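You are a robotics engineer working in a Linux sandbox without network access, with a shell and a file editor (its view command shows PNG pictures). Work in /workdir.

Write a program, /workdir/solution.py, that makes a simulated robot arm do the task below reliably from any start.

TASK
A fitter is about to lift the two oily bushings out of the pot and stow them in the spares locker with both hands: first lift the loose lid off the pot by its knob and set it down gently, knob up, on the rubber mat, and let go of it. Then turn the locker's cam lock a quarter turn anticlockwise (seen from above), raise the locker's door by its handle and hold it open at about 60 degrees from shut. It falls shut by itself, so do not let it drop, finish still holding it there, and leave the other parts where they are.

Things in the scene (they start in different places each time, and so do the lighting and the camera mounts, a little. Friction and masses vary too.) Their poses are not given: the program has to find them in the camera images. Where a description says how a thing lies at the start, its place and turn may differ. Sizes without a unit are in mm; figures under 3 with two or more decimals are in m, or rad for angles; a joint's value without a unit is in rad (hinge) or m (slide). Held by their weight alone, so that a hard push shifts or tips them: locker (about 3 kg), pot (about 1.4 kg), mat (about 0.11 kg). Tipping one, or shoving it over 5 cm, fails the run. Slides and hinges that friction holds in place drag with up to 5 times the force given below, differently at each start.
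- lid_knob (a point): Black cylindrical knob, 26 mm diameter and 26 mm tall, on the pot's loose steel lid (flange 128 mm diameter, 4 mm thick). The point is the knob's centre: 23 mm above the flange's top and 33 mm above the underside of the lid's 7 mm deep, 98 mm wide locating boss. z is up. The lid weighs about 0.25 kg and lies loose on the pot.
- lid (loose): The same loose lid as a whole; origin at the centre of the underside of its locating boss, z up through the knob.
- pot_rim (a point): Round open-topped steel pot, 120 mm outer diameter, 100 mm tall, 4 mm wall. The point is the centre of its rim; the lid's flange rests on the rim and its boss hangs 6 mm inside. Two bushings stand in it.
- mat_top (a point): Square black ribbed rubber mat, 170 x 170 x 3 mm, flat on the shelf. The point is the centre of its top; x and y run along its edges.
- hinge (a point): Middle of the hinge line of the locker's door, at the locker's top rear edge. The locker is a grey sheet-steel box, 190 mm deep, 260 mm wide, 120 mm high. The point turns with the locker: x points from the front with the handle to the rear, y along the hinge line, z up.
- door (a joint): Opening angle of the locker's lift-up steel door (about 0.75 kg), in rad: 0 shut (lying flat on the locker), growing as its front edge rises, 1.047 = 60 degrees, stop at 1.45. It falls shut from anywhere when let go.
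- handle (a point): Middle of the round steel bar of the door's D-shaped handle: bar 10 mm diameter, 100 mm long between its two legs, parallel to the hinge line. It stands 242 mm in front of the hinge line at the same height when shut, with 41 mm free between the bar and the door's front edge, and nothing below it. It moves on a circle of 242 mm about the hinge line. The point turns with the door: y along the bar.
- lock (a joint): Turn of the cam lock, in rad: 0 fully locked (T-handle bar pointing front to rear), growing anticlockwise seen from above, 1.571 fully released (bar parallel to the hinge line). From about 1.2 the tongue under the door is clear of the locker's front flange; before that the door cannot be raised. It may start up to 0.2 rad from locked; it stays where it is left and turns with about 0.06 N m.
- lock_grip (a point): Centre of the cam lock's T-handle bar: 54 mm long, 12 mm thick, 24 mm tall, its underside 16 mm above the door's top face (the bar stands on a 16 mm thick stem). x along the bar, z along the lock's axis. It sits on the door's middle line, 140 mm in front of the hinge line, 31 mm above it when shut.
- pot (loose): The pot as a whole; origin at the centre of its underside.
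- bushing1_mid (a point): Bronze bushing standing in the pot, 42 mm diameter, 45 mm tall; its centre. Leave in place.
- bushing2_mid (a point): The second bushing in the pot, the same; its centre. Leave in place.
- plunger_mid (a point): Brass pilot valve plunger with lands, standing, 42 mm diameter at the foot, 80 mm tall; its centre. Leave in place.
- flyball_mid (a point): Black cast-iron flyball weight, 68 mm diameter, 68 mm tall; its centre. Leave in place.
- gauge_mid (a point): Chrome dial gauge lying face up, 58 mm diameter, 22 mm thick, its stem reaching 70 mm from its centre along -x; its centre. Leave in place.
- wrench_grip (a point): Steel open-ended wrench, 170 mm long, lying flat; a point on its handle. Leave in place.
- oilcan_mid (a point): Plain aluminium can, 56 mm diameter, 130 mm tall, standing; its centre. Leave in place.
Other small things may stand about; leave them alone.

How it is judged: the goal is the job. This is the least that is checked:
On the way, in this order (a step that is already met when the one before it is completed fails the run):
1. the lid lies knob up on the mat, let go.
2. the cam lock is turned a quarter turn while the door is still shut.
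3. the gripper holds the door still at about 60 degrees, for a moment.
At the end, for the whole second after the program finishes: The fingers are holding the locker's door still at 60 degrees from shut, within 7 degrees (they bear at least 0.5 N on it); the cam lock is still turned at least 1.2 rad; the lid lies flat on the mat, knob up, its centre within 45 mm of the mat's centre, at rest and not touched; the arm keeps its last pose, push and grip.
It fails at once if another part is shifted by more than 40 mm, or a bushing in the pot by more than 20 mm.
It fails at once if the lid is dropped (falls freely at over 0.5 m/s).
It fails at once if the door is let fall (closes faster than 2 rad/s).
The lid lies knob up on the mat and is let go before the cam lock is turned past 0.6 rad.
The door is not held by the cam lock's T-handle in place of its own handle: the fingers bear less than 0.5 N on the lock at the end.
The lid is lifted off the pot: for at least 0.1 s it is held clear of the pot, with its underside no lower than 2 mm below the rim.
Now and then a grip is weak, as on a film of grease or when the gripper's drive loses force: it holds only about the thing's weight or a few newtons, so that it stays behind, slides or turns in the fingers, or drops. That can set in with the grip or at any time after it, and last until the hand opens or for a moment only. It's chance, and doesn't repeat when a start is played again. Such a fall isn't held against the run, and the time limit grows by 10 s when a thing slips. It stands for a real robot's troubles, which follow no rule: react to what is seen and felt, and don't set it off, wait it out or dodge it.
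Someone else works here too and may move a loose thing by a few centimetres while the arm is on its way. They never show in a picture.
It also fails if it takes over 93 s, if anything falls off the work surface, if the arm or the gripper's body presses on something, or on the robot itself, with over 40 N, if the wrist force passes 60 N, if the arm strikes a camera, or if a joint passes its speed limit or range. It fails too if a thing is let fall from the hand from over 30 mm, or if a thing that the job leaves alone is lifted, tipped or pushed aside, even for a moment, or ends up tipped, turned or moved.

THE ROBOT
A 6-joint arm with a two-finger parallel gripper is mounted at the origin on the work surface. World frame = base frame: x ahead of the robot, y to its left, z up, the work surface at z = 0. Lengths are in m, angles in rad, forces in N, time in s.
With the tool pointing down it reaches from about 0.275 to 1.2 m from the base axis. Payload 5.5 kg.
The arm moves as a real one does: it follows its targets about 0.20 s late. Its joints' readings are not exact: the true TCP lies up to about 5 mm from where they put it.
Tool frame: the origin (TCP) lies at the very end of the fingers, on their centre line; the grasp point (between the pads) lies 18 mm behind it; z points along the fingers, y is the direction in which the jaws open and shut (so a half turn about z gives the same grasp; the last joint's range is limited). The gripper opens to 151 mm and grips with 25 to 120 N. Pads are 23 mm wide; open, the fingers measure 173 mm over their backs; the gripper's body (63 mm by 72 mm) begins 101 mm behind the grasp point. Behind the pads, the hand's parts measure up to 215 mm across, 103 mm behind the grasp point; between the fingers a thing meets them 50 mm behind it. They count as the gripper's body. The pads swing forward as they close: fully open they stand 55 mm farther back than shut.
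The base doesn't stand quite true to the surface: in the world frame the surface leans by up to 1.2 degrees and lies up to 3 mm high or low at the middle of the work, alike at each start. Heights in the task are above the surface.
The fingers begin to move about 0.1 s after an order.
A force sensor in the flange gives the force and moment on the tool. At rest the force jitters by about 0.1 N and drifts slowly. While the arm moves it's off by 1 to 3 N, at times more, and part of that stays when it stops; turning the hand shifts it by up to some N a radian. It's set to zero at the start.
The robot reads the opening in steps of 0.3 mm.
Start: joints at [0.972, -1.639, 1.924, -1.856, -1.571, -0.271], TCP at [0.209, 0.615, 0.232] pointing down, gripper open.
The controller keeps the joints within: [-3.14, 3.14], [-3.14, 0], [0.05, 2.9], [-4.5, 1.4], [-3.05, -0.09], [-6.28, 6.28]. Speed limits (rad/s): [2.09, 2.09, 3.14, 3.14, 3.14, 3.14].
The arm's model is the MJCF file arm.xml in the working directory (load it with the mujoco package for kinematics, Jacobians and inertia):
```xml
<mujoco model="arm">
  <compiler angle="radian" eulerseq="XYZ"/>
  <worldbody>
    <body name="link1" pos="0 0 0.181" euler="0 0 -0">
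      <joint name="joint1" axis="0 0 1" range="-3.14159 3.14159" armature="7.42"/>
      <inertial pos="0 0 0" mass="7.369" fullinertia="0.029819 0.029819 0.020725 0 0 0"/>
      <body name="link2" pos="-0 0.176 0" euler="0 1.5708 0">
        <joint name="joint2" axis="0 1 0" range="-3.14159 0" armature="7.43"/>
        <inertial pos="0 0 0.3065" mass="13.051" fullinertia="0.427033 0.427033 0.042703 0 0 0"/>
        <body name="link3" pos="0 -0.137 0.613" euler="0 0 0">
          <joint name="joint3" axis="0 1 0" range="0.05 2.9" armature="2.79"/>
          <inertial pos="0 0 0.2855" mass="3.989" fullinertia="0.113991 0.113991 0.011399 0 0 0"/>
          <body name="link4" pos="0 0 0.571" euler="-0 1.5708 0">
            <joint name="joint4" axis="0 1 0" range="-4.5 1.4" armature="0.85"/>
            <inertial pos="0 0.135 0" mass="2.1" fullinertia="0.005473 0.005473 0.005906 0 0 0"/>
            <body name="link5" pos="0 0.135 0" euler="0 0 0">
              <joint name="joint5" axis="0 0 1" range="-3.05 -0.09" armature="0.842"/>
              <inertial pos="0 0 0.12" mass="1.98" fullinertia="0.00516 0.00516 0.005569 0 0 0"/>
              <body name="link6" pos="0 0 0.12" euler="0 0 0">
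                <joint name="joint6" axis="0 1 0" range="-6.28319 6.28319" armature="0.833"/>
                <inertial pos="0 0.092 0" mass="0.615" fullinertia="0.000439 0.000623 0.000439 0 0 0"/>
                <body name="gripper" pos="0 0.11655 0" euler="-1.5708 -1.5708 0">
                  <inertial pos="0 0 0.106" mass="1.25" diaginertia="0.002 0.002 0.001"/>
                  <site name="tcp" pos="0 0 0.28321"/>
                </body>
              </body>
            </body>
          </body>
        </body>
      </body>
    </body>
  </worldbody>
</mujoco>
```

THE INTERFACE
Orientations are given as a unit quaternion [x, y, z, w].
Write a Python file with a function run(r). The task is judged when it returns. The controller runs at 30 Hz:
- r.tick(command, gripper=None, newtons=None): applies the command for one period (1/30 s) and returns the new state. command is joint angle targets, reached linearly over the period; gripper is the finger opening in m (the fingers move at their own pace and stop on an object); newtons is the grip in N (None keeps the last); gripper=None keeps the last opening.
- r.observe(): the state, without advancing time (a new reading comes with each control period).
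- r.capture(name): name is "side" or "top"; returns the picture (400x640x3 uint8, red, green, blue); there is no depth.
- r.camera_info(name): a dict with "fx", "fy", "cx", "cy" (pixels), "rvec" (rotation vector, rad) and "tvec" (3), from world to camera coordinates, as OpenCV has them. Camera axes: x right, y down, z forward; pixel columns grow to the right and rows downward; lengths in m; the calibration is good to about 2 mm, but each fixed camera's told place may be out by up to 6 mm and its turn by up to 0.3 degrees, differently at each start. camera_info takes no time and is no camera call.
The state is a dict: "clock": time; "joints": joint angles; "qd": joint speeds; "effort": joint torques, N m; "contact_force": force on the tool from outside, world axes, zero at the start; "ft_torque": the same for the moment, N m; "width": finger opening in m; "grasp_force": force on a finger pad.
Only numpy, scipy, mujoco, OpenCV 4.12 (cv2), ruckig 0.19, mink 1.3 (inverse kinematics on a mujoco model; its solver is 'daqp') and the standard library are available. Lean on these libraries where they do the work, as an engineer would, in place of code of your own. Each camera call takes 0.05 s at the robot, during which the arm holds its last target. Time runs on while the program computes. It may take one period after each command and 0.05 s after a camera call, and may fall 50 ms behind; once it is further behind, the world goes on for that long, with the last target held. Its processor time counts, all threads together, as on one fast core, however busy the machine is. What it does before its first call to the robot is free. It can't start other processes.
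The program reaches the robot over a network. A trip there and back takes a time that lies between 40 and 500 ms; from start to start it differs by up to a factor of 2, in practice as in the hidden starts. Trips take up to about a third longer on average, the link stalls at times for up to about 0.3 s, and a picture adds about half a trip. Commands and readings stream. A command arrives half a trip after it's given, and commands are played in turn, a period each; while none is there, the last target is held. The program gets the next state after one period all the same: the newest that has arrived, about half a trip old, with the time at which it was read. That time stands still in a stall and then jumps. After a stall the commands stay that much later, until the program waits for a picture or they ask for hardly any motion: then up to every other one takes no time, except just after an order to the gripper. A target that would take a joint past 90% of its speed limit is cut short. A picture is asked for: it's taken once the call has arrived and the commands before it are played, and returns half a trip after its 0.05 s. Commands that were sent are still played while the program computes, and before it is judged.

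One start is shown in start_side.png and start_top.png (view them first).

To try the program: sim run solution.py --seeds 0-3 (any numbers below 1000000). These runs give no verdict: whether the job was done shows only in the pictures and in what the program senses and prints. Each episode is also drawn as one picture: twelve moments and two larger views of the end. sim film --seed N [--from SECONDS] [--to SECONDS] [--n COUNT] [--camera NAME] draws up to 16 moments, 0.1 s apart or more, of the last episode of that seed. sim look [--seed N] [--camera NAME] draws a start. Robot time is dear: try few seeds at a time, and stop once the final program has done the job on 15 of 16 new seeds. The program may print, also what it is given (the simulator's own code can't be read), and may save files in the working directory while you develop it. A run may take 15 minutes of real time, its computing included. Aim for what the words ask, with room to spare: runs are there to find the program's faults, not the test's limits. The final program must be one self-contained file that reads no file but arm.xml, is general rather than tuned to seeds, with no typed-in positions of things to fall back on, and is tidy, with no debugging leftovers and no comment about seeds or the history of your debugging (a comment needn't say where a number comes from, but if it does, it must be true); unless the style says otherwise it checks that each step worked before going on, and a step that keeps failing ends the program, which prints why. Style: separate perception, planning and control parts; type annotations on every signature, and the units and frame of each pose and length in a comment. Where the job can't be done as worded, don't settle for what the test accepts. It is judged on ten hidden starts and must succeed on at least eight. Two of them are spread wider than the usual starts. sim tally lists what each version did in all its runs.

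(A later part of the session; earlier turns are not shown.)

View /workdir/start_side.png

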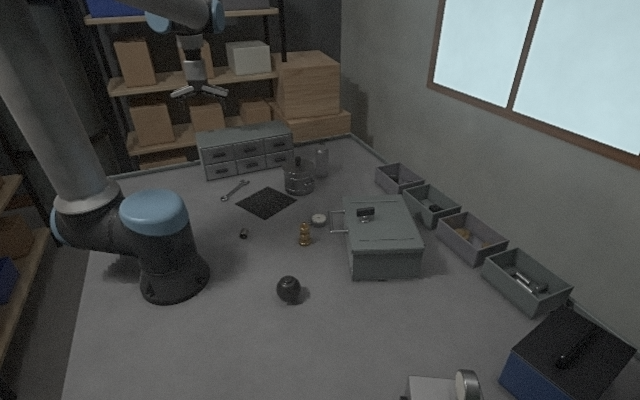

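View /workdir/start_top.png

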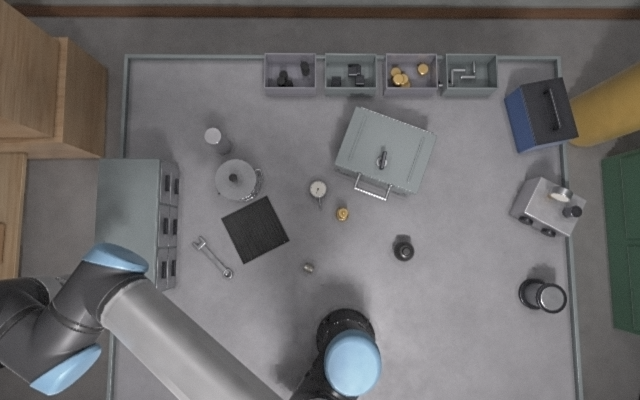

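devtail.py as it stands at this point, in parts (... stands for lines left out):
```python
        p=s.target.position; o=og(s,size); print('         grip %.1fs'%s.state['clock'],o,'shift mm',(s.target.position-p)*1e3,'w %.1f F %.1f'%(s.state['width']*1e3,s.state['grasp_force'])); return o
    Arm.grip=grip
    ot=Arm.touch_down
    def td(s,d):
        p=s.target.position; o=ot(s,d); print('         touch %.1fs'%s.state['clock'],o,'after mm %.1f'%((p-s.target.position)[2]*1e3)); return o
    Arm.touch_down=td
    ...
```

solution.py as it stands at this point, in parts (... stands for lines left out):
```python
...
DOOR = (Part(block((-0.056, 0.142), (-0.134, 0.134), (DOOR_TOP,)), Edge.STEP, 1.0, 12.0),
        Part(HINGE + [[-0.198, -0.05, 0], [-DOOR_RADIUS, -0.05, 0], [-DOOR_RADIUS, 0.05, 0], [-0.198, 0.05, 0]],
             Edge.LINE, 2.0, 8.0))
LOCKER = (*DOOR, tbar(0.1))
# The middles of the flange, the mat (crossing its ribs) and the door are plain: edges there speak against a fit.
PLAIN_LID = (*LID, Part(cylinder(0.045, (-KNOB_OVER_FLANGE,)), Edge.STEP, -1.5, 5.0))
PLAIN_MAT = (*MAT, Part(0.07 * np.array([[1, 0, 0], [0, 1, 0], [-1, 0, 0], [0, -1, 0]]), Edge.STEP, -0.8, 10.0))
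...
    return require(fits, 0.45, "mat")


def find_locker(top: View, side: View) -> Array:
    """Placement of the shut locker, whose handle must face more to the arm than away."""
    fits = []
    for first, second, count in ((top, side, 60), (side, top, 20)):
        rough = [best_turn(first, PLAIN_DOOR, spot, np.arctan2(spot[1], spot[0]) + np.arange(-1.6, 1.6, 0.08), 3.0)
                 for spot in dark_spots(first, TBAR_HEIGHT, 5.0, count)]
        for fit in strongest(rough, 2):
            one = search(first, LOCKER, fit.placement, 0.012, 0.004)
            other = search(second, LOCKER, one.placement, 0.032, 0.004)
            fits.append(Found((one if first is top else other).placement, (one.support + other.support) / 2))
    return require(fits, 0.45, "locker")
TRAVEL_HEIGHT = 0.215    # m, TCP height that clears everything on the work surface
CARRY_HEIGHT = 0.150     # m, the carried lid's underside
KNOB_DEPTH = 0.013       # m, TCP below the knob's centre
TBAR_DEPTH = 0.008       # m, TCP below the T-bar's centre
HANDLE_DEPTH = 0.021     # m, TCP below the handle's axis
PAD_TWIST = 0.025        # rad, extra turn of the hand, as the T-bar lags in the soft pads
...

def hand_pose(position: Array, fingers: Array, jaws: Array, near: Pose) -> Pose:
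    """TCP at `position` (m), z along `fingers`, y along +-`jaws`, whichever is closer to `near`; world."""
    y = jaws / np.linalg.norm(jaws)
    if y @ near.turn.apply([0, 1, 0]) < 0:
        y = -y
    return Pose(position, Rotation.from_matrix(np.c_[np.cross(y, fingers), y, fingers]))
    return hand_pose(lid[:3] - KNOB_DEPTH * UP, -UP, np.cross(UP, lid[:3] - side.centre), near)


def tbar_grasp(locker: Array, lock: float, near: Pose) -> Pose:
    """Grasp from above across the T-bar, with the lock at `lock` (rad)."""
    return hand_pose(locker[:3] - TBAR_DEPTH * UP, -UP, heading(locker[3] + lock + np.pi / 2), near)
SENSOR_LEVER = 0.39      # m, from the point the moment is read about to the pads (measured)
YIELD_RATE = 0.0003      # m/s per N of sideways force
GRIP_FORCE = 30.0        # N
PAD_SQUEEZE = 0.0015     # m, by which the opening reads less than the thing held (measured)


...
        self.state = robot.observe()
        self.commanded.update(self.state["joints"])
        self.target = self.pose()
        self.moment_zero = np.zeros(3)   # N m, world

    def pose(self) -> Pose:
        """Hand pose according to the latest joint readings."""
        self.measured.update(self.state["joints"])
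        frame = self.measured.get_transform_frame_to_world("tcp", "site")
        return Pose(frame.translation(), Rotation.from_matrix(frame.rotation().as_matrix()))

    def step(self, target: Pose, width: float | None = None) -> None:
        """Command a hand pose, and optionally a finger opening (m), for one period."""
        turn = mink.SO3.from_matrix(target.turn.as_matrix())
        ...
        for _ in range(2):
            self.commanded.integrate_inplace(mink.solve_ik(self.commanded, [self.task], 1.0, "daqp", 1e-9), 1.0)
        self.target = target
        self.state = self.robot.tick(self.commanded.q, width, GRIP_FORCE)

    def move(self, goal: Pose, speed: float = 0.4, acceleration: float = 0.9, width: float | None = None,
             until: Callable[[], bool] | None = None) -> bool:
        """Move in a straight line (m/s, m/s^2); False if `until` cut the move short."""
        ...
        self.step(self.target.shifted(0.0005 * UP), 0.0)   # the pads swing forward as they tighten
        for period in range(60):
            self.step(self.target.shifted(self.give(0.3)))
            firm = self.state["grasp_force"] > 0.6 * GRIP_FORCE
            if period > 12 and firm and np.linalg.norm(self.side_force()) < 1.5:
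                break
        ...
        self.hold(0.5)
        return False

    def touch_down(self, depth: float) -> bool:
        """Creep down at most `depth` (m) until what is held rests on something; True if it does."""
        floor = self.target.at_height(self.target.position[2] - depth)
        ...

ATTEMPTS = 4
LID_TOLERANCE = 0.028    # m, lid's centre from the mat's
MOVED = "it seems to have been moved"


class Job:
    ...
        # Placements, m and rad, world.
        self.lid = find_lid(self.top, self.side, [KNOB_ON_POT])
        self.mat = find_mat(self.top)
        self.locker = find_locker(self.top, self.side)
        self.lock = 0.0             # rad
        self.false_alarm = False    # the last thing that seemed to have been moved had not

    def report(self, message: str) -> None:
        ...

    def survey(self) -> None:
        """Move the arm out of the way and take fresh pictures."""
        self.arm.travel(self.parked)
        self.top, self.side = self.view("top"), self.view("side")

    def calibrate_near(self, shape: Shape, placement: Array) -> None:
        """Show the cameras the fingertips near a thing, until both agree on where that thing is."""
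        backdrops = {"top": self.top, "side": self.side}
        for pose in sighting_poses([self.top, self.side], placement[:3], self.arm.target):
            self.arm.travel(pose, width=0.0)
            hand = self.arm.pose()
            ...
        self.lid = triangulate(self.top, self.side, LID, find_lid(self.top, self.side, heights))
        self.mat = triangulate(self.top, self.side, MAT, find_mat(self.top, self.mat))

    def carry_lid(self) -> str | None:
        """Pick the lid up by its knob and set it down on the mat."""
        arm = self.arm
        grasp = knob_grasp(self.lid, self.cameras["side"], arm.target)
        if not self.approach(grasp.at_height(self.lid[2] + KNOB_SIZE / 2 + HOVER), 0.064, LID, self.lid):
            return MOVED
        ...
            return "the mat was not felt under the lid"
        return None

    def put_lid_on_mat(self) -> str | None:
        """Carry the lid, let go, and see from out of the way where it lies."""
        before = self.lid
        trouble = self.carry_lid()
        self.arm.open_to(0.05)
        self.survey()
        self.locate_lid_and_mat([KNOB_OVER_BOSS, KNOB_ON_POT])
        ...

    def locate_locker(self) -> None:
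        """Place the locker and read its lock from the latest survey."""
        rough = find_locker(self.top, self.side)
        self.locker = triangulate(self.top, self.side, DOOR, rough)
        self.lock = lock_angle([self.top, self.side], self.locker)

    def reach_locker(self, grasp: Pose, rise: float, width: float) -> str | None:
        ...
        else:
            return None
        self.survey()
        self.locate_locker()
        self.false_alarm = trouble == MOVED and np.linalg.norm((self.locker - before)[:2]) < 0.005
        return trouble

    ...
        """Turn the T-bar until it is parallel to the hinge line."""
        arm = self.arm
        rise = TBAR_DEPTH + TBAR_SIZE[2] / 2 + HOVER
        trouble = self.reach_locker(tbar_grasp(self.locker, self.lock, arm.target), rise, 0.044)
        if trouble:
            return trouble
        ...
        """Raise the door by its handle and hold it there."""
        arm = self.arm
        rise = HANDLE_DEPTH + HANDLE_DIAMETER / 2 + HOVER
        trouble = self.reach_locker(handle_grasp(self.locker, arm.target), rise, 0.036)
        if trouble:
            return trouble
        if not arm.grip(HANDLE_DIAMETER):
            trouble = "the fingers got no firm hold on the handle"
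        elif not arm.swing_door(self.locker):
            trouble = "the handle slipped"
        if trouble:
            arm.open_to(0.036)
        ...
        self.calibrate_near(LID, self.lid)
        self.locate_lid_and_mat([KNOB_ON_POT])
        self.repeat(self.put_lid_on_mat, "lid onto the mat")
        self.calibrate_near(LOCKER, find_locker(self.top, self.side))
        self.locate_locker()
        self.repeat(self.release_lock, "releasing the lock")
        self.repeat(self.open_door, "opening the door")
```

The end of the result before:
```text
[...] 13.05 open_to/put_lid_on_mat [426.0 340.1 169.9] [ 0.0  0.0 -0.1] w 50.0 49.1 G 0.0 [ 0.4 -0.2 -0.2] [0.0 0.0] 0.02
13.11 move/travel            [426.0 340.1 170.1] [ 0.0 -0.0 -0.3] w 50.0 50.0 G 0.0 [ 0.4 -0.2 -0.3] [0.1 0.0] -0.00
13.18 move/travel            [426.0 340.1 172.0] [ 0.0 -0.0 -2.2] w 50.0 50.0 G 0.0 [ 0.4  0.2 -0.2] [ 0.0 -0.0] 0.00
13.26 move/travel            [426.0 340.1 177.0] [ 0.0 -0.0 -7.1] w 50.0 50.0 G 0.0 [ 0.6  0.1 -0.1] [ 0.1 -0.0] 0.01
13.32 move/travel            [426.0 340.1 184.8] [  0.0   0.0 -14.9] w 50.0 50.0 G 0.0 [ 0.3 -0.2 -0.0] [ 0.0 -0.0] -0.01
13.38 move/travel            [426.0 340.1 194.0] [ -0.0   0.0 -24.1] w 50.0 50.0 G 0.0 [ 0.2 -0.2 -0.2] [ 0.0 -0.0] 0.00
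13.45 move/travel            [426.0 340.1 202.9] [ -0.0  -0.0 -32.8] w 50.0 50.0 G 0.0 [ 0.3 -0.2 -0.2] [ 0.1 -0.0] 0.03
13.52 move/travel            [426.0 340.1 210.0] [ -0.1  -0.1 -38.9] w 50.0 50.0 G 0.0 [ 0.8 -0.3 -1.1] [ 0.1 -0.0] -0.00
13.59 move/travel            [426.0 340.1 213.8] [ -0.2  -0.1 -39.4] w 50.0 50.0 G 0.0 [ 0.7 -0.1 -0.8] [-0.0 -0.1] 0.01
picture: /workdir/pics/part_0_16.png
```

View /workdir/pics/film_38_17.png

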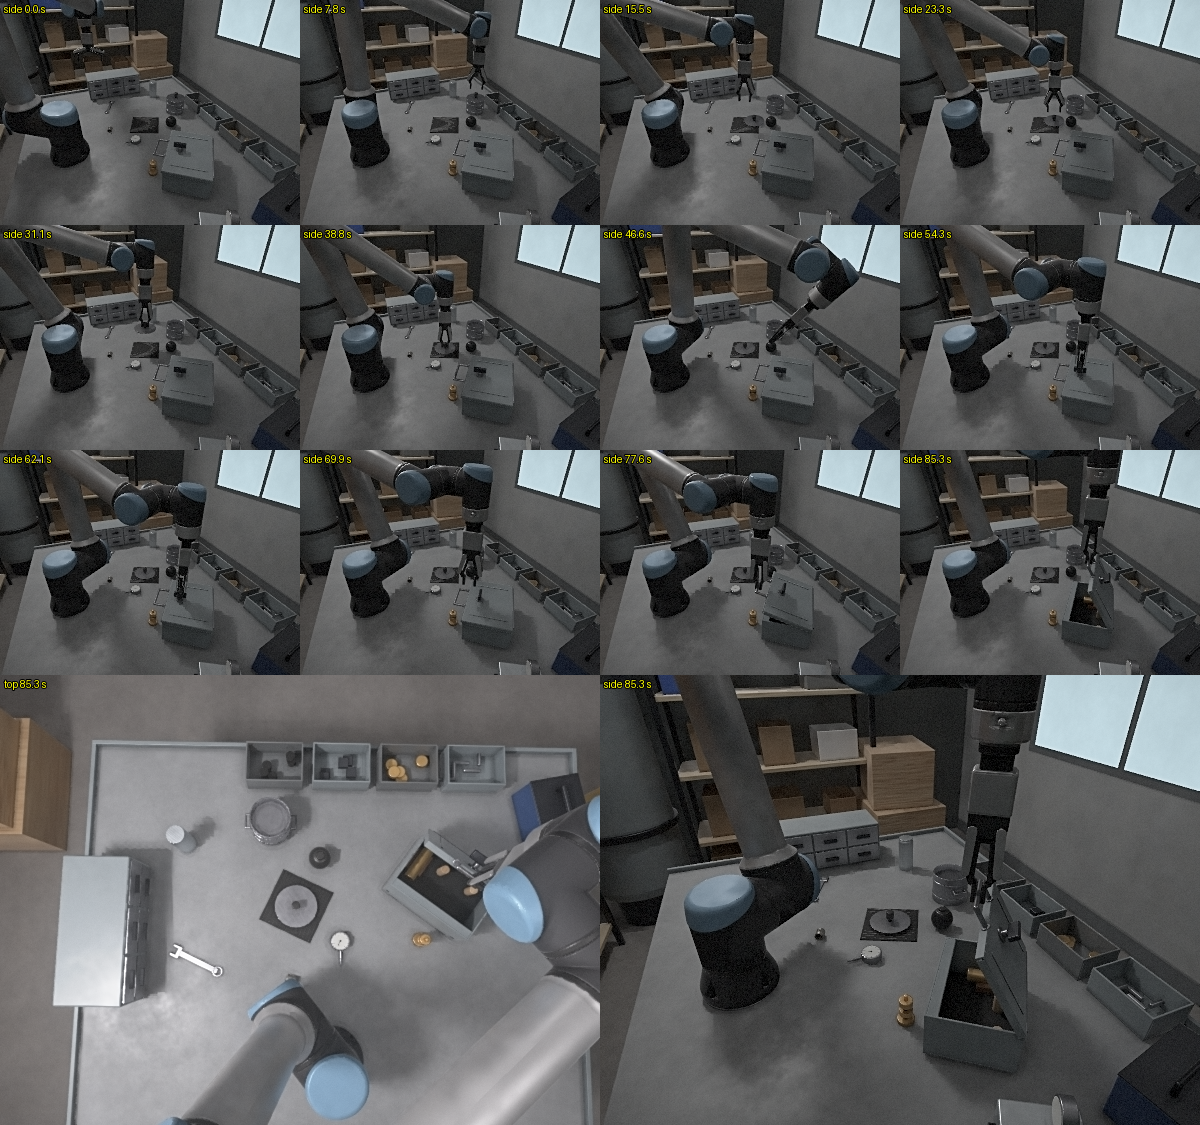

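```bash
cd /workdir; python - <<'E'
s=open('solution.py').read()
def rep(a,b):
    global s
    assert a in s,a
    s=s.replace(a,b)
def sec(a,b,new):
    global s
    i=s.index(a); j=s.index(b,i); s=s[:i]+new+s[j:]
rep('''    def step(self, target''','''    def preferred(self) -> Pose:
        """The hand pose that the next one should be near: the present one, with the last joint unwound."""
        wound = self.commanded.q[5]   # rad, growing clockwise seen from above
        return self.target.turned(np.sign(wound) * np.clip(abs(wound) - 1.0, 0.0, 1.3))

    def step(self, target''')
rep("placement[:3], self.arm.target):","placement[:3], self.arm.preferred()):")
rep('self.cameras["side"], arm.target)','self.cameras["side"], arm.preferred())')
rep("self.lock, arm.target), rise","self.lock, arm.preferred()), rise")
rep("handle_grasp(self.locker, arm.target)","handle_grasp(self.locker, arm.preferred())")
rep("        self.arm.travel(self.parked)\n","        jaws = self.parked.turn.apply([0, 1, 0])\n        self.arm.travel(hand_pose(self.parked.position, -UP, jaws, self.arm.preferred()))\n")
rep("    y = jaws / np.linalg.norm(jaws)\n","    y = jaws - (jaws @ fingers) * fingers\n    y /= np.linalg.norm(y)\n")
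# locker search takes the lock's angle
rep("LOCKER = (*DOOR, tbar(0.1))\n","")
rep('''def find_locker(top: View, side: View) -> Array:
    """Placement of the shut locker, whose handle must face more to the arm than away."""
    fits = []
''','''def find_locker(top: View, side: View, lock: float) -> Array:
    """Placement of the shut locker, its lock near `lock` (rad) and its handle on the arm's side."""
    shape = (*DOOR, tbar(lock))
    fits = []
''')
rep("search(first, LOCKER,","search(first, shape,");rep("search(second, LOCKER,","search(second, shape,")
rep('''        self.locker = find_locker(self.top, self.side)
        self.lock = 0.0             # rad
''','''        self.lock = 0.1             # rad, nearly locked until it has been read
        self.locker = find_locker(self.top, self.side, self.lock)
''')
rep('''        rough = find_locker(self.top, self.side)
        self.locker = triangulate(self.top, self.side, DOOR, rough)
''','''        self.locker = triangulate(self.top, self.side, DOOR, find_locker(self.top, self.side, self.lock))
''')
rep("self.calibrate_near(LOCKER, find_locker(self.top, self.side))","self.locate_locker()\n        self.calibrate_near((*DOOR, tbar(self.lock)), self.locker)")
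rep('''        self.locate_locker()
        self.calibrate_near((*DOOR''','''        self.locker = find_locker(self.top, self.side, self.lock)
        self.calibrate_near((*DOOR''')
rep('''        self.lock = 0.1             # rad, nearly locked until it has been read
        self.locker = find_locker(self.top, self.side, self.lock)
''','''        self.locker = np.zeros(4)   # found once the lid is out of the way
        self.lock = 0.1             # rad, nearly locked until it has been read
''')
rep("found once the lid is out of the way","found when its turn comes")
sec("    def carry_lid","    def put_lid_on_mat",'''    def pick_lid(self) -> str | None:
        """Take hold of the lid's knob."""
        grasp = knob_grasp(self.lid, self.cameras["side"], self.arm.preferred())
        if not self.approach(grasp.at_height(self.lid[2] + KNOB_SIZE / 2 + HOVER), 0.064, LID, self.lid):
            return MOVED
        if not self.arm.reach_down(grasp):
            return "the fingers met something on the way down"
        if not self.arm.grip(KNOB_SIZE):
            return "the fingers got no firm hold on the knob"
        return None

    def carry_lid(self) -> str | None:
        """Lift the gripped lid over everything and rest it on the middle of the mat."""
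        arm = self.arm

        def lost() -> bool:
            return arm.state["width"] < KNOB_SIZE - 0.008

        def carry(goal: Pose, speed: float) -> bool:
            if arm.move(goal, speed, 0.5, until=lost):
                arm.settle()
            return not lost()

        lifted = arm.move(arm.target.at_height(CARRY_HEIGHT + LID_DROP), 0.1, 0.3, until=lost)
        if not (lifted and carry(lid_over(self.mat, CARRY_HEIGHT - self.mat[2], arm.target), 0.25)):
            return SLIPPED
        arm.weakened = False
        side = self.view("side")
        sag = max(lid_sag(side, arm.target.position + KNOB_DEPTH * UP), 0.0)
        moved = moved_to(side, MAT, self.mat)
        if moved is not None:
            self.mat = moved
            arm.move(lid_over(self.mat, CARRY_HEIGHT - self.mat[2], arm.target), 0.25, 0.5)
        # Down to this gap nothing can be hit, however the knob slides in the fingers.
        gap = KNOB_SIZE + 0.005
        if not carry(lid_over(self.mat, gap, arm.target), 0.15):
            return SLIPPED
        if not arm.weakened:
            arm.move(lid_over(self.mat, min(sag + 0.009, gap), arm.target), 0.05, 0.3, until=lambda: arm.weakened)
            arm.settle()
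        floor = lid_over(self.mat, -0.012, arm.target).position[2]
        if not arm.touch_down(floor, 0.004 if arm.weakened else 0.002, lost):
            return SLIPPED if lost() else "the mat was not felt under the lid"
        return None

''')
rep("        trouble = self.carry_lid()\n","        trouble = self.pick_lid() or self.carry_lid()\n")
rep('MOVED = "it seems to have been moved"','MOVED = "it seems to have been moved"\nSLIPPED = "it slipped in the fingers"')
rep('trouble = "the handle slipped"','trouble = SLIPPED')
rep("TBAR_DEPTH = ","LID_DROP = KNOB_OVER_BOSS - KNOB_DEPTH   # m, the held lid's underside below the TCP\nTBAR_DEPTH = ")
rep('''def tbar_grasp(''','''def lid_over(mat: Array, gap: float, hand: Pose) -> Pose:
    """Where `hand` holds the lid's underside `gap` (m) above the middle of the mat."""
    return replace(hand, position=mat[:3] + (gap + LID_DROP) * UP)


def tbar_grasp(''')
rep('''        self.moment_zero = np.zeros(3)   # N m, world
''','''        self.moment_zero = np.zeros(3)   # N m, world
        self.weakened = False            # the pads' force has sagged since this was last cleared
''')
rep('''width, GRIP_FORCE)
''','''width, GRIP_FORCE)
        self.weakened |= self.state["grasp_force"] < FIRM_FORCE
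''')
rep("PAD_SQUEEZE = ","FIRM_FORCE = 18.0        # N, least force on a pad in a sound grip\nPAD_SQUEEZE = ")
rep('> 0.6 * GRIP_FORCE','> FIRM_FORCE')
sec("    def touch_down","# =====",'''    def touch_down(self, floor: float, speed: float, lost: Callable[[], bool]) -> bool:
        """Creep (m/s) towards TCP height `floor` (m, world); True once what is held rests on something."""
        lifts = [state["contact_force"][2] for state in self.hold(0.2)]   # N, upward

        def loaded() -> bool:
            lifts.append(self.state["contact_force"][2])
            return lifts[-1] - np.median(lifts[-30:]) > 2.0 or lost()

        while not (lost() or self.move(self.target.at_height(floor), speed, 0.1, until=loaded)):
            level = np.median(lifts[-30:])
            self.step(self.target.at_height(self.pose().position[2]))
            if np.median([state["contact_force"][2] for state in self.hold(0.4)]) - level > 1.5:
                return not lost()
        return False


''')
open('solution.py','w').write(s)
s=open('devtail.py').read()
rep("def td(s,d):","def td(s,*d):");rep("ot(s,d)","ot(s,*d)");open('devtail.py','w').write(s)
E
python - <<'E'
from solution import *
import glob,pickle
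q=[np.array([e[1] for e in pickle.load(open(f,'rb'))['log']]) for f in glob.glob('old/r_*')]
print(np.vstack(q).min(0),np.vstack(q).max(0))
class R:
    def observe(s): return {'joints':np.array([0.972, -1.639, 1.924, -1.856, -1.571, -0.271])}
    def tick(s,q,*a): return {'joints':q,'grasp_force':0}
a=Arm(R()); a.move(a.target.turned(.5)); print(a.commanded.q)
E
cat solution.py
```

```text
[-1.28492474 -2.39362225  1.42231178 -2.27762366 -1.89223527 -6.02738974] [ 0.97203339 -1.11771998  2.50038625 -1.15094406 -1.11422046  0.06267364]
[ 0.97192358 -1.63906771  1.92407866 -1.85608458 -1.57088092 -0.77107641]
"""Put the pot's lid on the mat, release the locker's cam lock and hold its door open.

Units are m, rad, N and s. Unless a comment says otherwise, poses and lengths are in the
world frame (the arm's base frame); image positions are in pixels (column, row).

Perception fits outlines of the known shapes to the pictures, after correcting both cameras
from sightings of the fingertips. Planning turns the found poses into hand poses. Control
moves the arm and yields to what it feels. The job at the end ties the three together.
"""
from __future__ import annotations

from dataclasses import dataclass, replace
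from enum import IntEnum
from typing import Any, Callable, Iterator, Sequence

import cv2
import mink
import mujoco
import numpy as np
import ruckig
from scipy.optimize import least_squares
from scipy.spatial.transform import Rotation

Array = np.ndarray
UP = np.array([0.0, 0.0, 1.0])

# Sizes of the things, m.
KNOB_SIZE = 0.026            # diameter and height
KNOB_OVER_FLANGE = 0.023     # knob's centre above the flange's top
KNOB_OVER_BOSS = 0.033       # knob's centre above the lid's underside
KNOB_ON_POT = 0.127          # knob's centre above the work surface, lid on the pot
FLANGE_RADIUS = 0.064
MAT_SIDE, MAT_HEIGHT = 0.170, 0.003
TBAR_SIZE = np.array([0.054, 0.012, 0.024])
TBAR_HEIGHT = 0.151          # T-bar's centre above the work surface
HANDLE_DIAMETER = 0.010
DOOR_RADIUS = 0.242          # hinge line to handle
# Locker frame: origin at the T-bar's centre with the door shut, x to the rear, z up; m.
HINGE = np.array([0.140, 0.0, -0.031])
DOOR_TOP = -0.028
# Goals, rad.
LOCK_RELEASED = np.pi / 2
DOOR_OPEN = np.pi / 3


class StepFailed(Exception):
    """A step of the job cannot be completed; the message says why."""


# ======================================================================================
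# Perception
# A placement is an array [x, y, z, yaw]: a thing's origin (m) and turn about z (rad), world.
# ======================================================================================

Sighting = tuple[Array, Array]   # a point (m, world) and the pixel it was seen at


class Camera:
    """Pinhole camera whose told pose is corrected by sightings of known world points."""

    TURN_SIGMA, SHIFT_SIGMA, PIXEL_SIGMA = 0.003, 0.004, 0.35  # rad, m, px

    def __init__(self, info: dict[str, Any]) -> None:
        self.matrix = np.array([[info["fx"], 0, info["cx"]], [0, info["fy"], info["cy"]], [0, 0, 1.0]])
        self.told_turn = Rotation.from_rotvec(info["rvec"])                 # world to camera
        self.told_centre = -self.told_turn.inv().apply(np.array(info["tvec"]))  # m, world
        self._correct(np.zeros(6))

    def _correct(self, error: Array) -> None:
        """Apply a correction: turn (3) and shift (3), in units of their sigmas."""
        turn = Rotation.from_rotvec(error[:3] * self.TURN_SIGMA) * self.told_turn
        self.projection = self.matrix @ turn.as_matrix()
        self.centre = self.told_centre + error[3:] * self.SHIFT_SIGMA

    def calibrate(self, sightings: Sequence[Sighting]) -> None:
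        """Refit the pose, near the told one, to all the sightings."""
        points = np.array([point for point, _ in sightings])
        pixels = np.array([pixel for _, pixel in sightings])

        def residuals(error: Array) -> Array:
            self._correct(error)
            return np.r_[(self.project(points) - pixels).ravel() / self.PIXEL_SIGMA, error]

        self._correct(least_squares(residuals, np.zeros(6)).x)

    def project(self, points: Array) -> Array:
        """Pixels of points (m, world)."""
        rays = (points - self.centre) @ self.projection.T
        return rays[..., :2] / rays[..., 2:]

    def at_height(self, pixels: Array, z: float) -> Array:
        """Points (m, world) where the rays through the pixels reach height z (m)."""
        rays = np.c_[pixels, np.ones(len(pixels))] @ np.linalg.inv(self.projection).T
        return self.centre + rays * (z - self.centre[2]) / rays[:, 2:]


class View:
    """A picture as log brightness, in which contrasts depend little on the lighting."""

    def __init__(self, camera: Camera, picture: Array) -> None:
        self.camera = camera
        floor = 0.4 * float(np.median(picture[::4, ::4])) + 1.0
        self.image = cv2.GaussianBlur(np.log(picture.astype(np.float32) + floor), (0, 0), 0.6)

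    def sample(self, pixels: Array) -> Array:
        """Colours at an array of pixel positions."""
        rows = pixels.astype(np.float32).reshape(len(pixels), -1, 2)
        colours = cv2.remap(self.image, rows, None, cv2.INTER_LINEAR, borderMode=cv2.BORDER_REPLICATE)
        return colours.reshape(pixels.shape[:-1] + (3,))


class Edge(IntEnum):
    """How a part's outline shows in a picture."""
    STEP = 0   # any change of colour
    DARK = 1   # darker inside than outside
    LINE = 2   # thin bright line


CLEAR_CONTRAST = np.array([0.04, 0.12, 0.04])  # log contrast that counts half, for each Edge


@dataclass(frozen=True)
class Part:
    """A convex solid, or for Edge.LINE a polyline."""
    vertices: Array        # m, the thing's frame
    edge: Edge
    weight: float
    piece: float           # px, length of the pieces its outline is cut into


@dataclass(frozen=True)
class Outline:
    """Short pieces of a thing's outline as one camera sees it."""
    ends: Array      # (pieces, 2, 3), m, the thing's frame
    edges: Array
    weights: Array


@dataclass(frozen=True)
class Found:
    """A placement (m and rad, world) and the share of the outline that supports it."""
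    placement: Array
    support: float


Shape = Sequence[Part]


def placed(placement: Array, points: Array) -> Array:
    """Points (m, the thing's frame) in the world frame, for one placement or a batch."""
    shape = placement.shape[:-1] + (1,) * (points.ndim - 1)
    x, y, z, yaw = (placement[..., i].reshape(shape) for i in range(4))
    cos, sin = np.cos(yaw), np.sin(yaw)
    return np.stack([x + cos * points[..., 0] - sin * points[..., 1],
                     y + sin * points[..., 0] + cos * points[..., 1], z + points[..., 2]], -1)


def offset_by(placement: Array, shifts: Array) -> Array:
    """A batch of placements: `placement` moved by each of the shifts (m, world)."""
    return placement + np.c_[shifts, np.zeros(len(shifts))]


def block(xs: Sequence[float], ys: Sequence[float], zs: Sequence[float]) -> Array:
    """Corners (m) of a box or a rectangle."""
    return np.array([[x, y, z] for x in xs for y in ys for z in zs])


def cylinder(radius: float, zs: Sequence[float]) -> Array:
    """Points (m) on circles about the z axis."""
    angles = np.linspace(0, 2 * np.pi, 36, endpoint=False)
    return np.array([[radius * np.cos(a), radius * np.sin(a), z] for z in zs for a in angles])


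def tbar(lock: float) -> Part:
    """The T-bar in the locker frame, with the lock turned by `lock` (rad)."""
    corners = block(*[(-size / 2, size / 2) for size in TBAR_SIZE])
    return Part(placed(np.array([0, 0, 0, lock]), corners), Edge.DARK, 2.0, 6.0)


# Lid frame: origin at the knob's centre. Mat frame: origin at the centre of its top.
# The knob's dark patch looks about 1 mm smaller all round than the knob is.
LID = (Part(cylinder(0.012, (-0.012, 0.012)), Edge.DARK, 2.0, 3.0),
       Part(cylinder(FLANGE_RADIUS, (-KNOB_OVER_FLANGE,)), Edge.STEP, 1.0, 5.0))
MAT = (Part(block((-MAT_SIDE / 2, MAT_SIDE / 2), (-MAT_SIDE / 2, MAT_SIDE / 2), (0,)), Edge.DARK, 1.0, 10.0),)
# The door's plate (its size was measured in pictures) and its handle, locker frame.
DOOR = (Part(block((-0.056, 0.142), (-0.134, 0.134), (DOOR_TOP,)), Edge.STEP, 1.0, 12.0),
        Part(HINGE + [[-0.198, -0.05, 0], [-DOOR_RADIUS, -0.05, 0], [-DOOR_RADIUS, 0.05, 0], [-0.198, 0.05, 0]],
             Edge.LINE, 2.0, 8.0))
# The middles of the flange, the mat (crossing its ribs) and the door are plain: edges there speak against a fit.
PLAIN_LID = (*LID, Part(cylinder(0.045, (-KNOB_OVER_FLANGE,)), Edge.STEP, -1.5, 5.0))
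PLAIN_MAT = (*MAT, Part(0.07 * np.array([[1, 0, 0], [0, 1, 0], [-1, 0, 0], [0, -1, 0]]), Edge.STEP, -0.8, 10.0))
PLAIN_DOOR = (*DOOR, Part(block((0.06, 0.115), (-0.06, 0.06), (DOOR_TOP,)), Edge.STEP, -2.0, 12.0))
# The shut fingertips (their size is as measured in pictures), tool frame.
FINGERTIPS = block((-0.0095, 0.0095), (-0.008, 0.008), (-0.034, 0.0))


def outline_of(camera: Camera, shape: Shape, placement: Array) -> Outline:
    """Cut the silhouettes of a shape's parts into short pieces."""
    ends, edges, weights = [], [], []
    for part in shape:
        pixels = camera.project(placed(placement, part.vertices))
        chain = np.arange(len(pixels))
        if part.edge != Edge.LINE:
            hull = cv2.convexHull(pixels.astype(np.float32), returnPoints=False).ravel()
            chain = np.r_[hull, hull[0]]
        arc = np.r_[0, np.cumsum(np.linalg.norm(np.diff(pixels[chain], axis=0), axis=1))]
        corners = arc if len(pixels) <= 8 else arc[[0, -1]]
        cuts = np.unique(np.concatenate([np.linspace(a, b, int(np.ceil((b - a) / part.piece)) + 1)
                                         for a, b in zip(corners, corners[1:])]))
        points = np.stack([np.interp(cuts, arc, part.vertices[chain, i]) for i in range(3)], -1)
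        ends.append(np.stack([points[:-1], points[1:]], 1))
        edges.append(np.full(len(cuts) - 1, part.edge))
        weights.append(part.weight * np.diff(cuts))
    return Outline(np.concatenate(ends), np.concatenate(edges), np.concatenate(weights))


def contrast_across(view: View, ends: Array, edges: Array, reach: float, step: float) -> tuple[Array, Array, Array]:
    """Contrast at offsets up to `reach` across each piece (all px): contrasts, offsets, normals."""
    along = ends[..., 1, :] - ends[..., 0, :]
    normals = along[..., ::-1] * [1, -1] / (np.linalg.norm(along, axis=-1, keepdims=True) + 1e-9)
    one = round(1 / step)
    count = round(reach / step) + 2 * one
    offsets = np.arange(-count, count + 1) * step
    stations = ends[..., :1, :] + along[..., None, :] * np.array([[1 / 6], [1 / 2], [5 / 6]])
    profile = view.sample(stations[..., None, :] + normals[..., None, None, :] * offsets[:, None]).mean(-3)
    slope = profile[..., 3 * one:-one, :] - profile[..., one:-3 * one, :]
    ridge = profile[..., 2 * one:-2 * one, :] - (profile[..., 4 * one:, :] + profile[..., :-4 * one, :]) / 2
    contrast = np.choose(edges[:, None], [np.sqrt((slope ** 2).mean(-1)), slope.mean(-1), ridge.mean(-1)])
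    return np.maximum(contrast, 0), offsets[2 * one:-2 * one], normals


def clarity(contrast: Array, edges: Array) -> Array:
    """How clearly each piece shows, from 0 to 1."""
    return contrast ** 2 / (contrast ** 2 + CLEAR_CONTRAST[edges] ** 2)


def support(view: View, outline: Outline, placements: Array, reach: float = 0.0) -> Array:
    """Share of the outline that shows within `reach` (px), for each placement."""
    ends = view.camera.project(placed(placements, outline.ends))
    contrast = contrast_across(view, ends, outline.edges, reach, 1.0)[0].max(-1)
    return clarity(contrast, outline.edges) @ outline.weights / np.maximum(outline.weights, 0).sum()


def rate(views: Sequence[View], shape: Shape, placement: Array) -> Found:
    """A placement with its mean support in the views."""
    shares = [support(view, outline_of(view.camera, shape, placement), placement) for view in views]
    return Found(placement, float(np.mean(shares)))


def match_edges(view: View, shape: Shape, placement: Array, reach: float) -> tuple[Array, Array, Array, Array]:
    """Pair outline points (m, the thing's frame) with edges nearby: points, pixels, normals, weights."""
    outline = outline_of(view.camera, shape, placement)
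    ends = view.camera.project(placed(placement, outline.ends))
    contrast, offsets, normals = contrast_across(view, ends, outline.edges, reach, 0.5)
    inner = contrast[:, 1:-1]
    merit = (inner >= contrast[:, :-2]) * (inner > contrast[:, 2:]) * np.sqrt(inner)
    merit = merit * np.exp(-0.5 * (offsets[1:-1] / (0.6 * reach)) ** 2)
    best = merit.argmax(1) + 1
    before, peak, after = (contrast[np.arange(len(best)), best + k] for k in (-1, 0, 1))
    shift = offsets[best] + np.clip(0.25 * (before - after) / np.minimum(before - 2 * peak + after, -1e-9), -1, 1)
    weights = outline.weights * clarity(peak, outline.edges) * (merit.max(1) > 0)
    return outline.ends.mean(1), ends.mean(1) + normals * shift[:, None], normals, weights


def refine(views: Sequence[View], shape: Shape, start: Array, xy: float, z: float = 0.0, yaw: float = 0.0,
           reaches: Sequence[float] = (3.0, 2.0, 2.0)) -> Found:
    """Fit a placement to the edges within `reaches` (px, one round each) of `start`.

    xy, z (m) and yaw (rad) say how far `start` may be out; 0 keeps that part fixed.
    """
    sigma = np.array([xy, xy, z, yaw])
    basis = np.diag(sigma)[sigma > 0]
    change = np.zeros(len(basis))
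    for reach in reaches:
        matches = [match_edges(view, shape, start + change @ basis, reach) for view in views]

        def residuals(trial: Array) -> Array:
            parts = [trial]
            for view, (points, pixels, normals, weights) in zip(views, matches):
                seen = view.camera.project(placed(start + trial @ basis, points))
                miss = ((seen - pixels) * normals).sum(1) / (0.3 * reach)
                parts.append(np.sign(miss) * np.sqrt(0.2 * weights * np.log1p(miss ** 2)))
            return np.concatenate(parts)

        change = least_squares(residuals, change, max_nfev=6).x
    return rate(views, shape, start + change @ basis)


def search(view: View, shape: Shape, start: Array, radius: float, pitch: float = 0.003) -> Found:
    """Best fit in one view on a grid (`radius`, `pitch`: m) around `start`, at the same height."""
    steps = np.arange(-radius, radius + pitch / 2, pitch)
    trials = offset_by(start, block(steps, steps, (0,)))
    best = trials[support(view, outline_of(view.camera, shape, start), trials).argmax()]
    return refine([view], shape, best, xy=0.005, yaw=0.05)


def best_turn(view: View, shape: Shape, position: Array, yaws: Array, reach: float) -> Found:
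    """Roughly the best of the yaws (rad) for a shape at `position` (m, world)."""
    trials = np.c_[np.tile(position, (len(yaws), 1)), yaws]
    shares = support(view, outline_of(view.camera, shape, trials[len(trials) // 2]), trials, reach)
    return Found(trials[shares.argmax()], float(shares.max()))


def dark_spots(view: View, z: float, size: float, count: int) -> Array:
    """The darkest spots of about `size` (px), as points (m, world) at height z within the arm's reach."""
    grey = view.image.mean(2)
    depth = cv2.GaussianBlur(grey, (0, 0), 2 * size) - cv2.GaussianBlur(grey, (0, 0), size)
< truncated lines 310-641 >
...e:
        """Open the fingers to `width` (m) and wait for them."""
        self.step(self.target, width)
        for _ in range(75):
            if self.state["width"] > width - 0.003:
                return
            self.step(self.target)
        raise StepFailed("the fingers do not open")

    def tare(self) -> None:
        """Take the present moment as that of a free hand."""
        self.moment_zero = np.mean([state["ft_torque"] for state in self.hold(0.1)], axis=0)

    def side_force(self) -> Array:
        """Level force (N, world) on the downward fingers, from the moment, which drifts least."""
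        moment = self.state["ft_torque"] - self.moment_zero
        return np.array([-moment[1], moment[0], 0.0]) / SENSOR_LEVER

    def give(self, slack: float) -> Array:
        """This period's shift (m, world) that yields to side force beyond `slack` (N)."""
        force = self.side_force()
        size = np.linalg.norm(force)
        return force / max(size, 1e-9) * np.clip(size - slack, 0.0, 15.0) * YIELD_RATE * PERIOD

    def holds(self, size: float, tolerance: float = 0.004) -> bool:
        """Whether the pads press on something `size` (m) thick."""
        return abs(self.state["width"] + PAD_SQUEEZE - size) < tolerance and self.state["grasp_force"] > 1.0

    def reach_down(self, goal: Pose) -> bool:
        """Lower the open fingers round a thing; backs off and returns False if they meet it."""
        start = self.target
        clear = self.move(goal, 0.04, 0.4, until=lambda: self.state["grasp_force"] > 2.0)
        if clear:
            self.settle()
        if not clear or self.state["grasp_force"] > 2.0:
            self.step(self.pose())
            self.move(start)
            return False
        return True

    def grip(self, size: float) -> bool:
        """Close slowly on a thing `size` (m) thick, centring on it by feel; True if it is held firmly."""
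        self.tare()
        width = min(self.state["width"], size + 0.016)
        for _ in range(150):
            if np.linalg.norm(self.side_force()) < 4.0:
                width -= 0.02 * PERIOD
            self.step(self.target.shifted(self.give(0.3)), width)
            if width < size - 0.002:
                break
        self.step(self.target.shifted(0.0005 * UP), 0.0)   # the pads swing forward as they tighten
        for period in range(60):
            self.step(self.target.shifted(self.give(0.3)))
            firm = self.state["grasp_force"] > FIRM_FORCE
            if period > 12 and firm and np.linalg.norm(self.side_force()) < 1.5:
                break
        return firm and self.holds(size)

    def turn_lock(self, angle: float) -> bool:
        """Turn the gripped T-bar by `angle` (rad), drifting onto its axis; False if it pries the fingers apart."""
        shift = np.zeros(3)   # m, world
        for pose in straight_path(self.target, self.target.turned(angle), 0.18, 0.4):
            shift += self.give(1.0)
            self.step(pose.shifted(shift))
            if self.state["width"] > TBAR_SIZE[1] + 0.005:
                break
        self.hold(0.6)
        return self.holds(TBAR_SIZE[1], 0.0015)

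    def swing_door(self, locker: Array) -> bool:
        """Lead the gripped handle up its arc, corrected by feel; True if it is held still at the top.

        Otherwise the fingers are empty, or have brought the door back down.
        """
        rear = heading(locker[3])
        shift = np.zeros(3)   # m, world
        way = []
        for door, pose in door_path(self.target, locker):
            give = self.give(0.8)
            # Once the door is on its way, a fore-and-aft force means that the arc is too high or low.
            steep = np.clip((door - 0.15) / 0.2, 0.0, 1.0)
            give -= steep * (give @ rear) * (rear + UP / np.tan(max(door, 0.15)))
            shift = np.clip(shift + give, -0.008, 0.008)
            way.append(pose.shifted(shift))
            self.step(way[-1])
            if self.state["width"] < HANDLE_DIAMETER / 3:
                return False
        if np.ptp([state["width"] for state in self.hold(1.5)[-15:]]) < 0.001 and self.holds(HANDLE_DIAMETER):
            return True
        for pose in reversed(way):
            if self.state["width"] < HANDLE_DIAMETER / 3 or self.state["grasp_force"] < 0.3:
                break
            self.step(pose)
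        self.hold(0.5)
        return False

    def touch_down(self, floor: float, speed: float, lost: Callable[[], bool]) -> bool:
        """Creep (m/s) towards TCP height `floor` (m, world); True once what is held rests on something."""
        lifts = [state["contact_force"][2] for state in self.hold(0.2)]   # N, upward

        def loaded() -> bool:
            lifts.append(self.state["contact_force"][2])
            return lifts[-1] - np.median(lifts[-30:]) > 2.0 or lost()

        while not (lost() or self.move(self.target.at_height(floor), speed, 0.1, until=loaded)):
            level = np.median(lifts[-30:])
            self.step(self.target.at_height(self.pose().position[2]))
            if np.median([state["contact_force"][2] for state in self.hold(0.4)]) - level > 1.5:
                return not lost()
        return False


# ======================================================================================
# The job
# ======================================================================================

ATTEMPTS = 4
LID_TOLERANCE = 0.028    # m, lid's centre from the mat's
MOVED = "it seems to have been moved"
SLIPPED = "it slipped in the fingers"


class Job:
    """The steps in their order, each checked and repeated if it did not work."""

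    def __init__(self, robot: Any) -> None:
        self.robot = robot
        self.arm = Arm(robot)
        self.cameras = {name: Camera(robot.camera_info(name)) for name in ("top", "side")}
        self.sightings: dict[str, list[Sighting]] = {name: [] for name in self.cameras}
        self.parked = self.arm.target   # leaves the work in sight of both cameras
        self.top, self.side = self.view("top"), self.view("side")
        # Placements, m and rad, world.
        self.lid = find_lid(self.top, self.side, [KNOB_ON_POT])
        self.mat = find_mat(self.top)
        self.locker = np.zeros(4)   # found when its turn comes
        self.lock = 0.1             # rad, nearly locked until it has been read
        self.false_alarm = False    # the last thing that seemed to have been moved had not

    def report(self, message: str) -> None:
        """Print a line of progress."""
        print(f"{self.arm.state['clock']:5.1f} s  {message}")

    def view(self, name: str) -> View:
        """Take a picture."""
        return View(self.cameras[name], self.robot.capture(name))

    def survey(self) -> None:
        """Move the arm out of the way and take fresh pictures."""
        jaws = self.parked.turn.apply([0, 1, 0])
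        self.arm.travel(hand_pose(self.parked.position, -UP, jaws, self.arm.preferred()))
        self.top, self.side = self.view("top"), self.view("side")

    def calibrate_near(self, shape: Shape, placement: Array) -> None:
        """Show the cameras the fingertips near a thing, until both agree on where that thing is."""
        backdrops = {"top": self.top, "side": self.side}
        for pose in sighting_poses([self.top, self.side], placement[:3], self.arm.preferred()):
            self.arm.travel(pose, width=0.0)
            hand = self.arm.pose()
            pixels = {name: find_fingertips(self.view(name), backdrops[name], hand) for name in self.cameras}
            if any(pixel is None for pixel in pixels.values()):
                continue
            sightings = {name: [*self.sightings[name], (hand.position, pixels[name])] for name in self.cameras}
            for name, camera in self.cameras.items():
                camera.calibrate(sightings[name])
            if disagreement(self.top, self.side, shape, placement) < 0.009:
                self.sightings = sightings
                return
        raise StepFailed("the cameras could not be calibrated on the fingertips")

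    def repeat(self, step: Callable[[], str | None], name: str) -> None:
        """Try a step, which returns what went wrong or None, until it works."""
        for _ in range(ATTEMPTS):
            trouble = step()
            self.report(f"{name}: {trouble or 'done'}")
            if trouble is None:
                return
        raise StepFailed(f"{name} failed {ATTEMPTS} times; the last time, {trouble}")

    def approach(self, hover: Pose, width: float, shape: Shape, placement: Array) -> bool:
        """Go to `hover`, fingers `width` (m) apart; False if the thing no longer seems to be at `placement`."""
        self.arm.travel(hover, width)
        skip, self.false_alarm = self.false_alarm, False
        return skip or moved_to(self.view("side"), shape, placement) is None

    # ---- lid ----

    def locate_lid_and_mat(self, heights: Sequence[float]) -> None:
        """Place both from the latest survey, the knob being near one of the heights (m)."""
        self.lid = triangulate(self.top, self.side, LID, find_lid(self.top, self.side, heights))
        self.mat = triangulate(self.top, self.side, MAT, find_mat(self.top, self.mat))

    def pick_lid(self) -> str | None:
        """Take hold of the lid's knob."""
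        grasp = knob_grasp(self.lid, self.cameras["side"], self.arm.preferred())
        if not self.approach(grasp.at_height(self.lid[2] + KNOB_SIZE / 2 + HOVER), 0.064, LID, self.lid):
            return MOVED
        if not self.arm.reach_down(grasp):
            return "the fingers met something on the way down"
        if not self.arm.grip(KNOB_SIZE):
            return "the fingers got no firm hold on the knob"
        return None

    def carry_lid(self) -> str | None:
        """Lift the gripped lid over everything and rest it on the middle of the mat."""
        arm = self.arm

        def lost() -> bool:
            return arm.state["width"] < KNOB_SIZE - 0.008

        def carry(goal: Pose, speed: float) -> bool:
            if arm.move(goal, speed, 0.5, until=lost):
                arm.settle()
            return not lost()

        lifted = arm.move(arm.target.at_height(CARRY_HEIGHT + LID_DROP), 0.1, 0.3, until=lost)
        if not (lifted and carry(lid_over(self.mat, CARRY_HEIGHT - self.mat[2], arm.target), 0.25)):
            return SLIPPED
        arm.weakened = False
        side = self.view("side")
        sag = max(lid_sag(side, arm.target.position + KNOB_DEPTH * UP), 0.0)
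        moved = moved_to(side, MAT, self.mat)
        if moved is not None:
            self.mat = moved
            arm.move(lid_over(self.mat, CARRY_HEIGHT - self.mat[2], arm.target), 0.25, 0.5)
        # Down to this gap nothing can be hit, however the knob slides in the fingers.
        gap = KNOB_SIZE + 0.005
        if not carry(lid_over(self.mat, gap, arm.target), 0.15):
            return SLIPPED
        if not arm.weakened:
            arm.move(lid_over(self.mat, min(sag + 0.009, gap), arm.target), 0.05, 0.3, until=lambda: arm.weakened)
            arm.settle()
        floor = lid_over(self.mat, -0.012, arm.target).position[2]
        if not arm.touch_down(floor, 0.004 if arm.weakened else 0.002, lost):
            return SLIPPED if lost() else "the mat was not felt under the lid"
        return None

    def put_lid_on_mat(self) -> str | None:
        """Carry the lid, let go, and see from out of the way where it lies."""
        before = self.lid
        trouble = self.pick_lid() or self.carry_lid()
        self.arm.open_to(0.05)
        self.survey()
        self.locate_lid_and_mat([KNOB_OVER_BOSS, KNOB_ON_POT])
        self.false_alarm = trouble == MOVED and np.linalg.norm((self.lid - before)[:2]) < 0.005
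        offset = self.lid[:3] - self.mat[:3] - KNOB_OVER_BOSS * UP
        if np.linalg.norm(offset[:2]) < LID_TOLERANCE and abs(offset[2]) < 0.025:
            return None
        return trouble or "the lid lies off the middle of the mat"

    # ---- locker ----

    def locate_locker(self) -> None:
        """Place the locker and read its lock from the latest survey."""
        self.locker = triangulate(self.top, self.side, DOOR, find_locker(self.top, self.side, self.lock))
        self.lock = lock_angle([self.top, self.side], self.locker)

    def reach_locker(self, grasp: Pose, rise: float, width: float) -> str | None:
        """Come down to `grasp` from `rise` (m) above it, fingers `width` (m) apart; on trouble, look again."""
        before = self.locker
        if not self.approach(grasp.shifted(rise * UP), width, DOOR, self.locker):
            trouble = MOVED
        elif not self.arm.reach_down(grasp):
            trouble = "the fingers met something on the way down"
        else:
            return None
        self.survey()
        self.locate_locker()
        self.false_alarm = trouble == MOVED and np.linalg.norm((self.locker - before)[:2]) < 0.005
        return trouble

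    def release_lock(self) -> str | None:
        """Turn the T-bar until it is parallel to the hinge line."""
        arm = self.arm
        rise = TBAR_DEPTH + TBAR_SIZE[2] / 2 + HOVER
        trouble = self.reach_locker(tbar_grasp(self.locker, self.lock, arm.preferred()), rise, 0.044)
        if trouble:
            return trouble
        followed = arm.grip(TBAR_SIZE[1]) and arm.turn_lock(LOCK_RELEASED + PAD_TWIST - self.lock)
        arm.open_to(max(0.044, arm.state["width"] + 0.02))
        arm.move(arm.target.shifted((rise + 0.015) * UP))
        arm.settle()
        self.lock = lock_angle([self.view("side")], self.locker)
        if followed and abs(self.lock - LOCK_RELEASED) < 0.25:
            return None
        return f"the T-bar stayed behind, at {self.lock:.2f} rad"

    def open_door(self) -> str | None:
        """Raise the door by its handle and hold it there."""
        arm = self.arm
        rise = HANDLE_DEPTH + HANDLE_DIAMETER / 2 + HOVER
        trouble = self.reach_locker(handle_grasp(self.locker, arm.preferred()), rise, 0.036)
        if trouble:
            return trouble
        if not arm.grip(HANDLE_DIAMETER):
            trouble = "the fingers got no firm hold on the handle"
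        elif not arm.swing_door(self.locker):
            trouble = SLIPPED
        if trouble:
            arm.open_to(0.036)
        return trouble

    def do(self) -> None:
        """Do the whole job."""
        self.calibrate_near(LID, self.lid)
        self.locate_lid_and_mat([KNOB_ON_POT])
        self.repeat(self.put_lid_on_mat, "lid onto the mat")
        self.locker = find_locker(self.top, self.side, self.lock)
        self.calibrate_near((*DOOR, tbar(self.lock)), self.locker)
        self.locate_locker()
        self.repeat(self.release_lock, "releasing the lock")
        self.repeat(self.open_door, "opening the door")


def run(r: Any) -> None:
    """Entry point."""
    try:
        Job(r).do()
    except StepFailed as failure:
        print(f"Stopped: {failure}")
```

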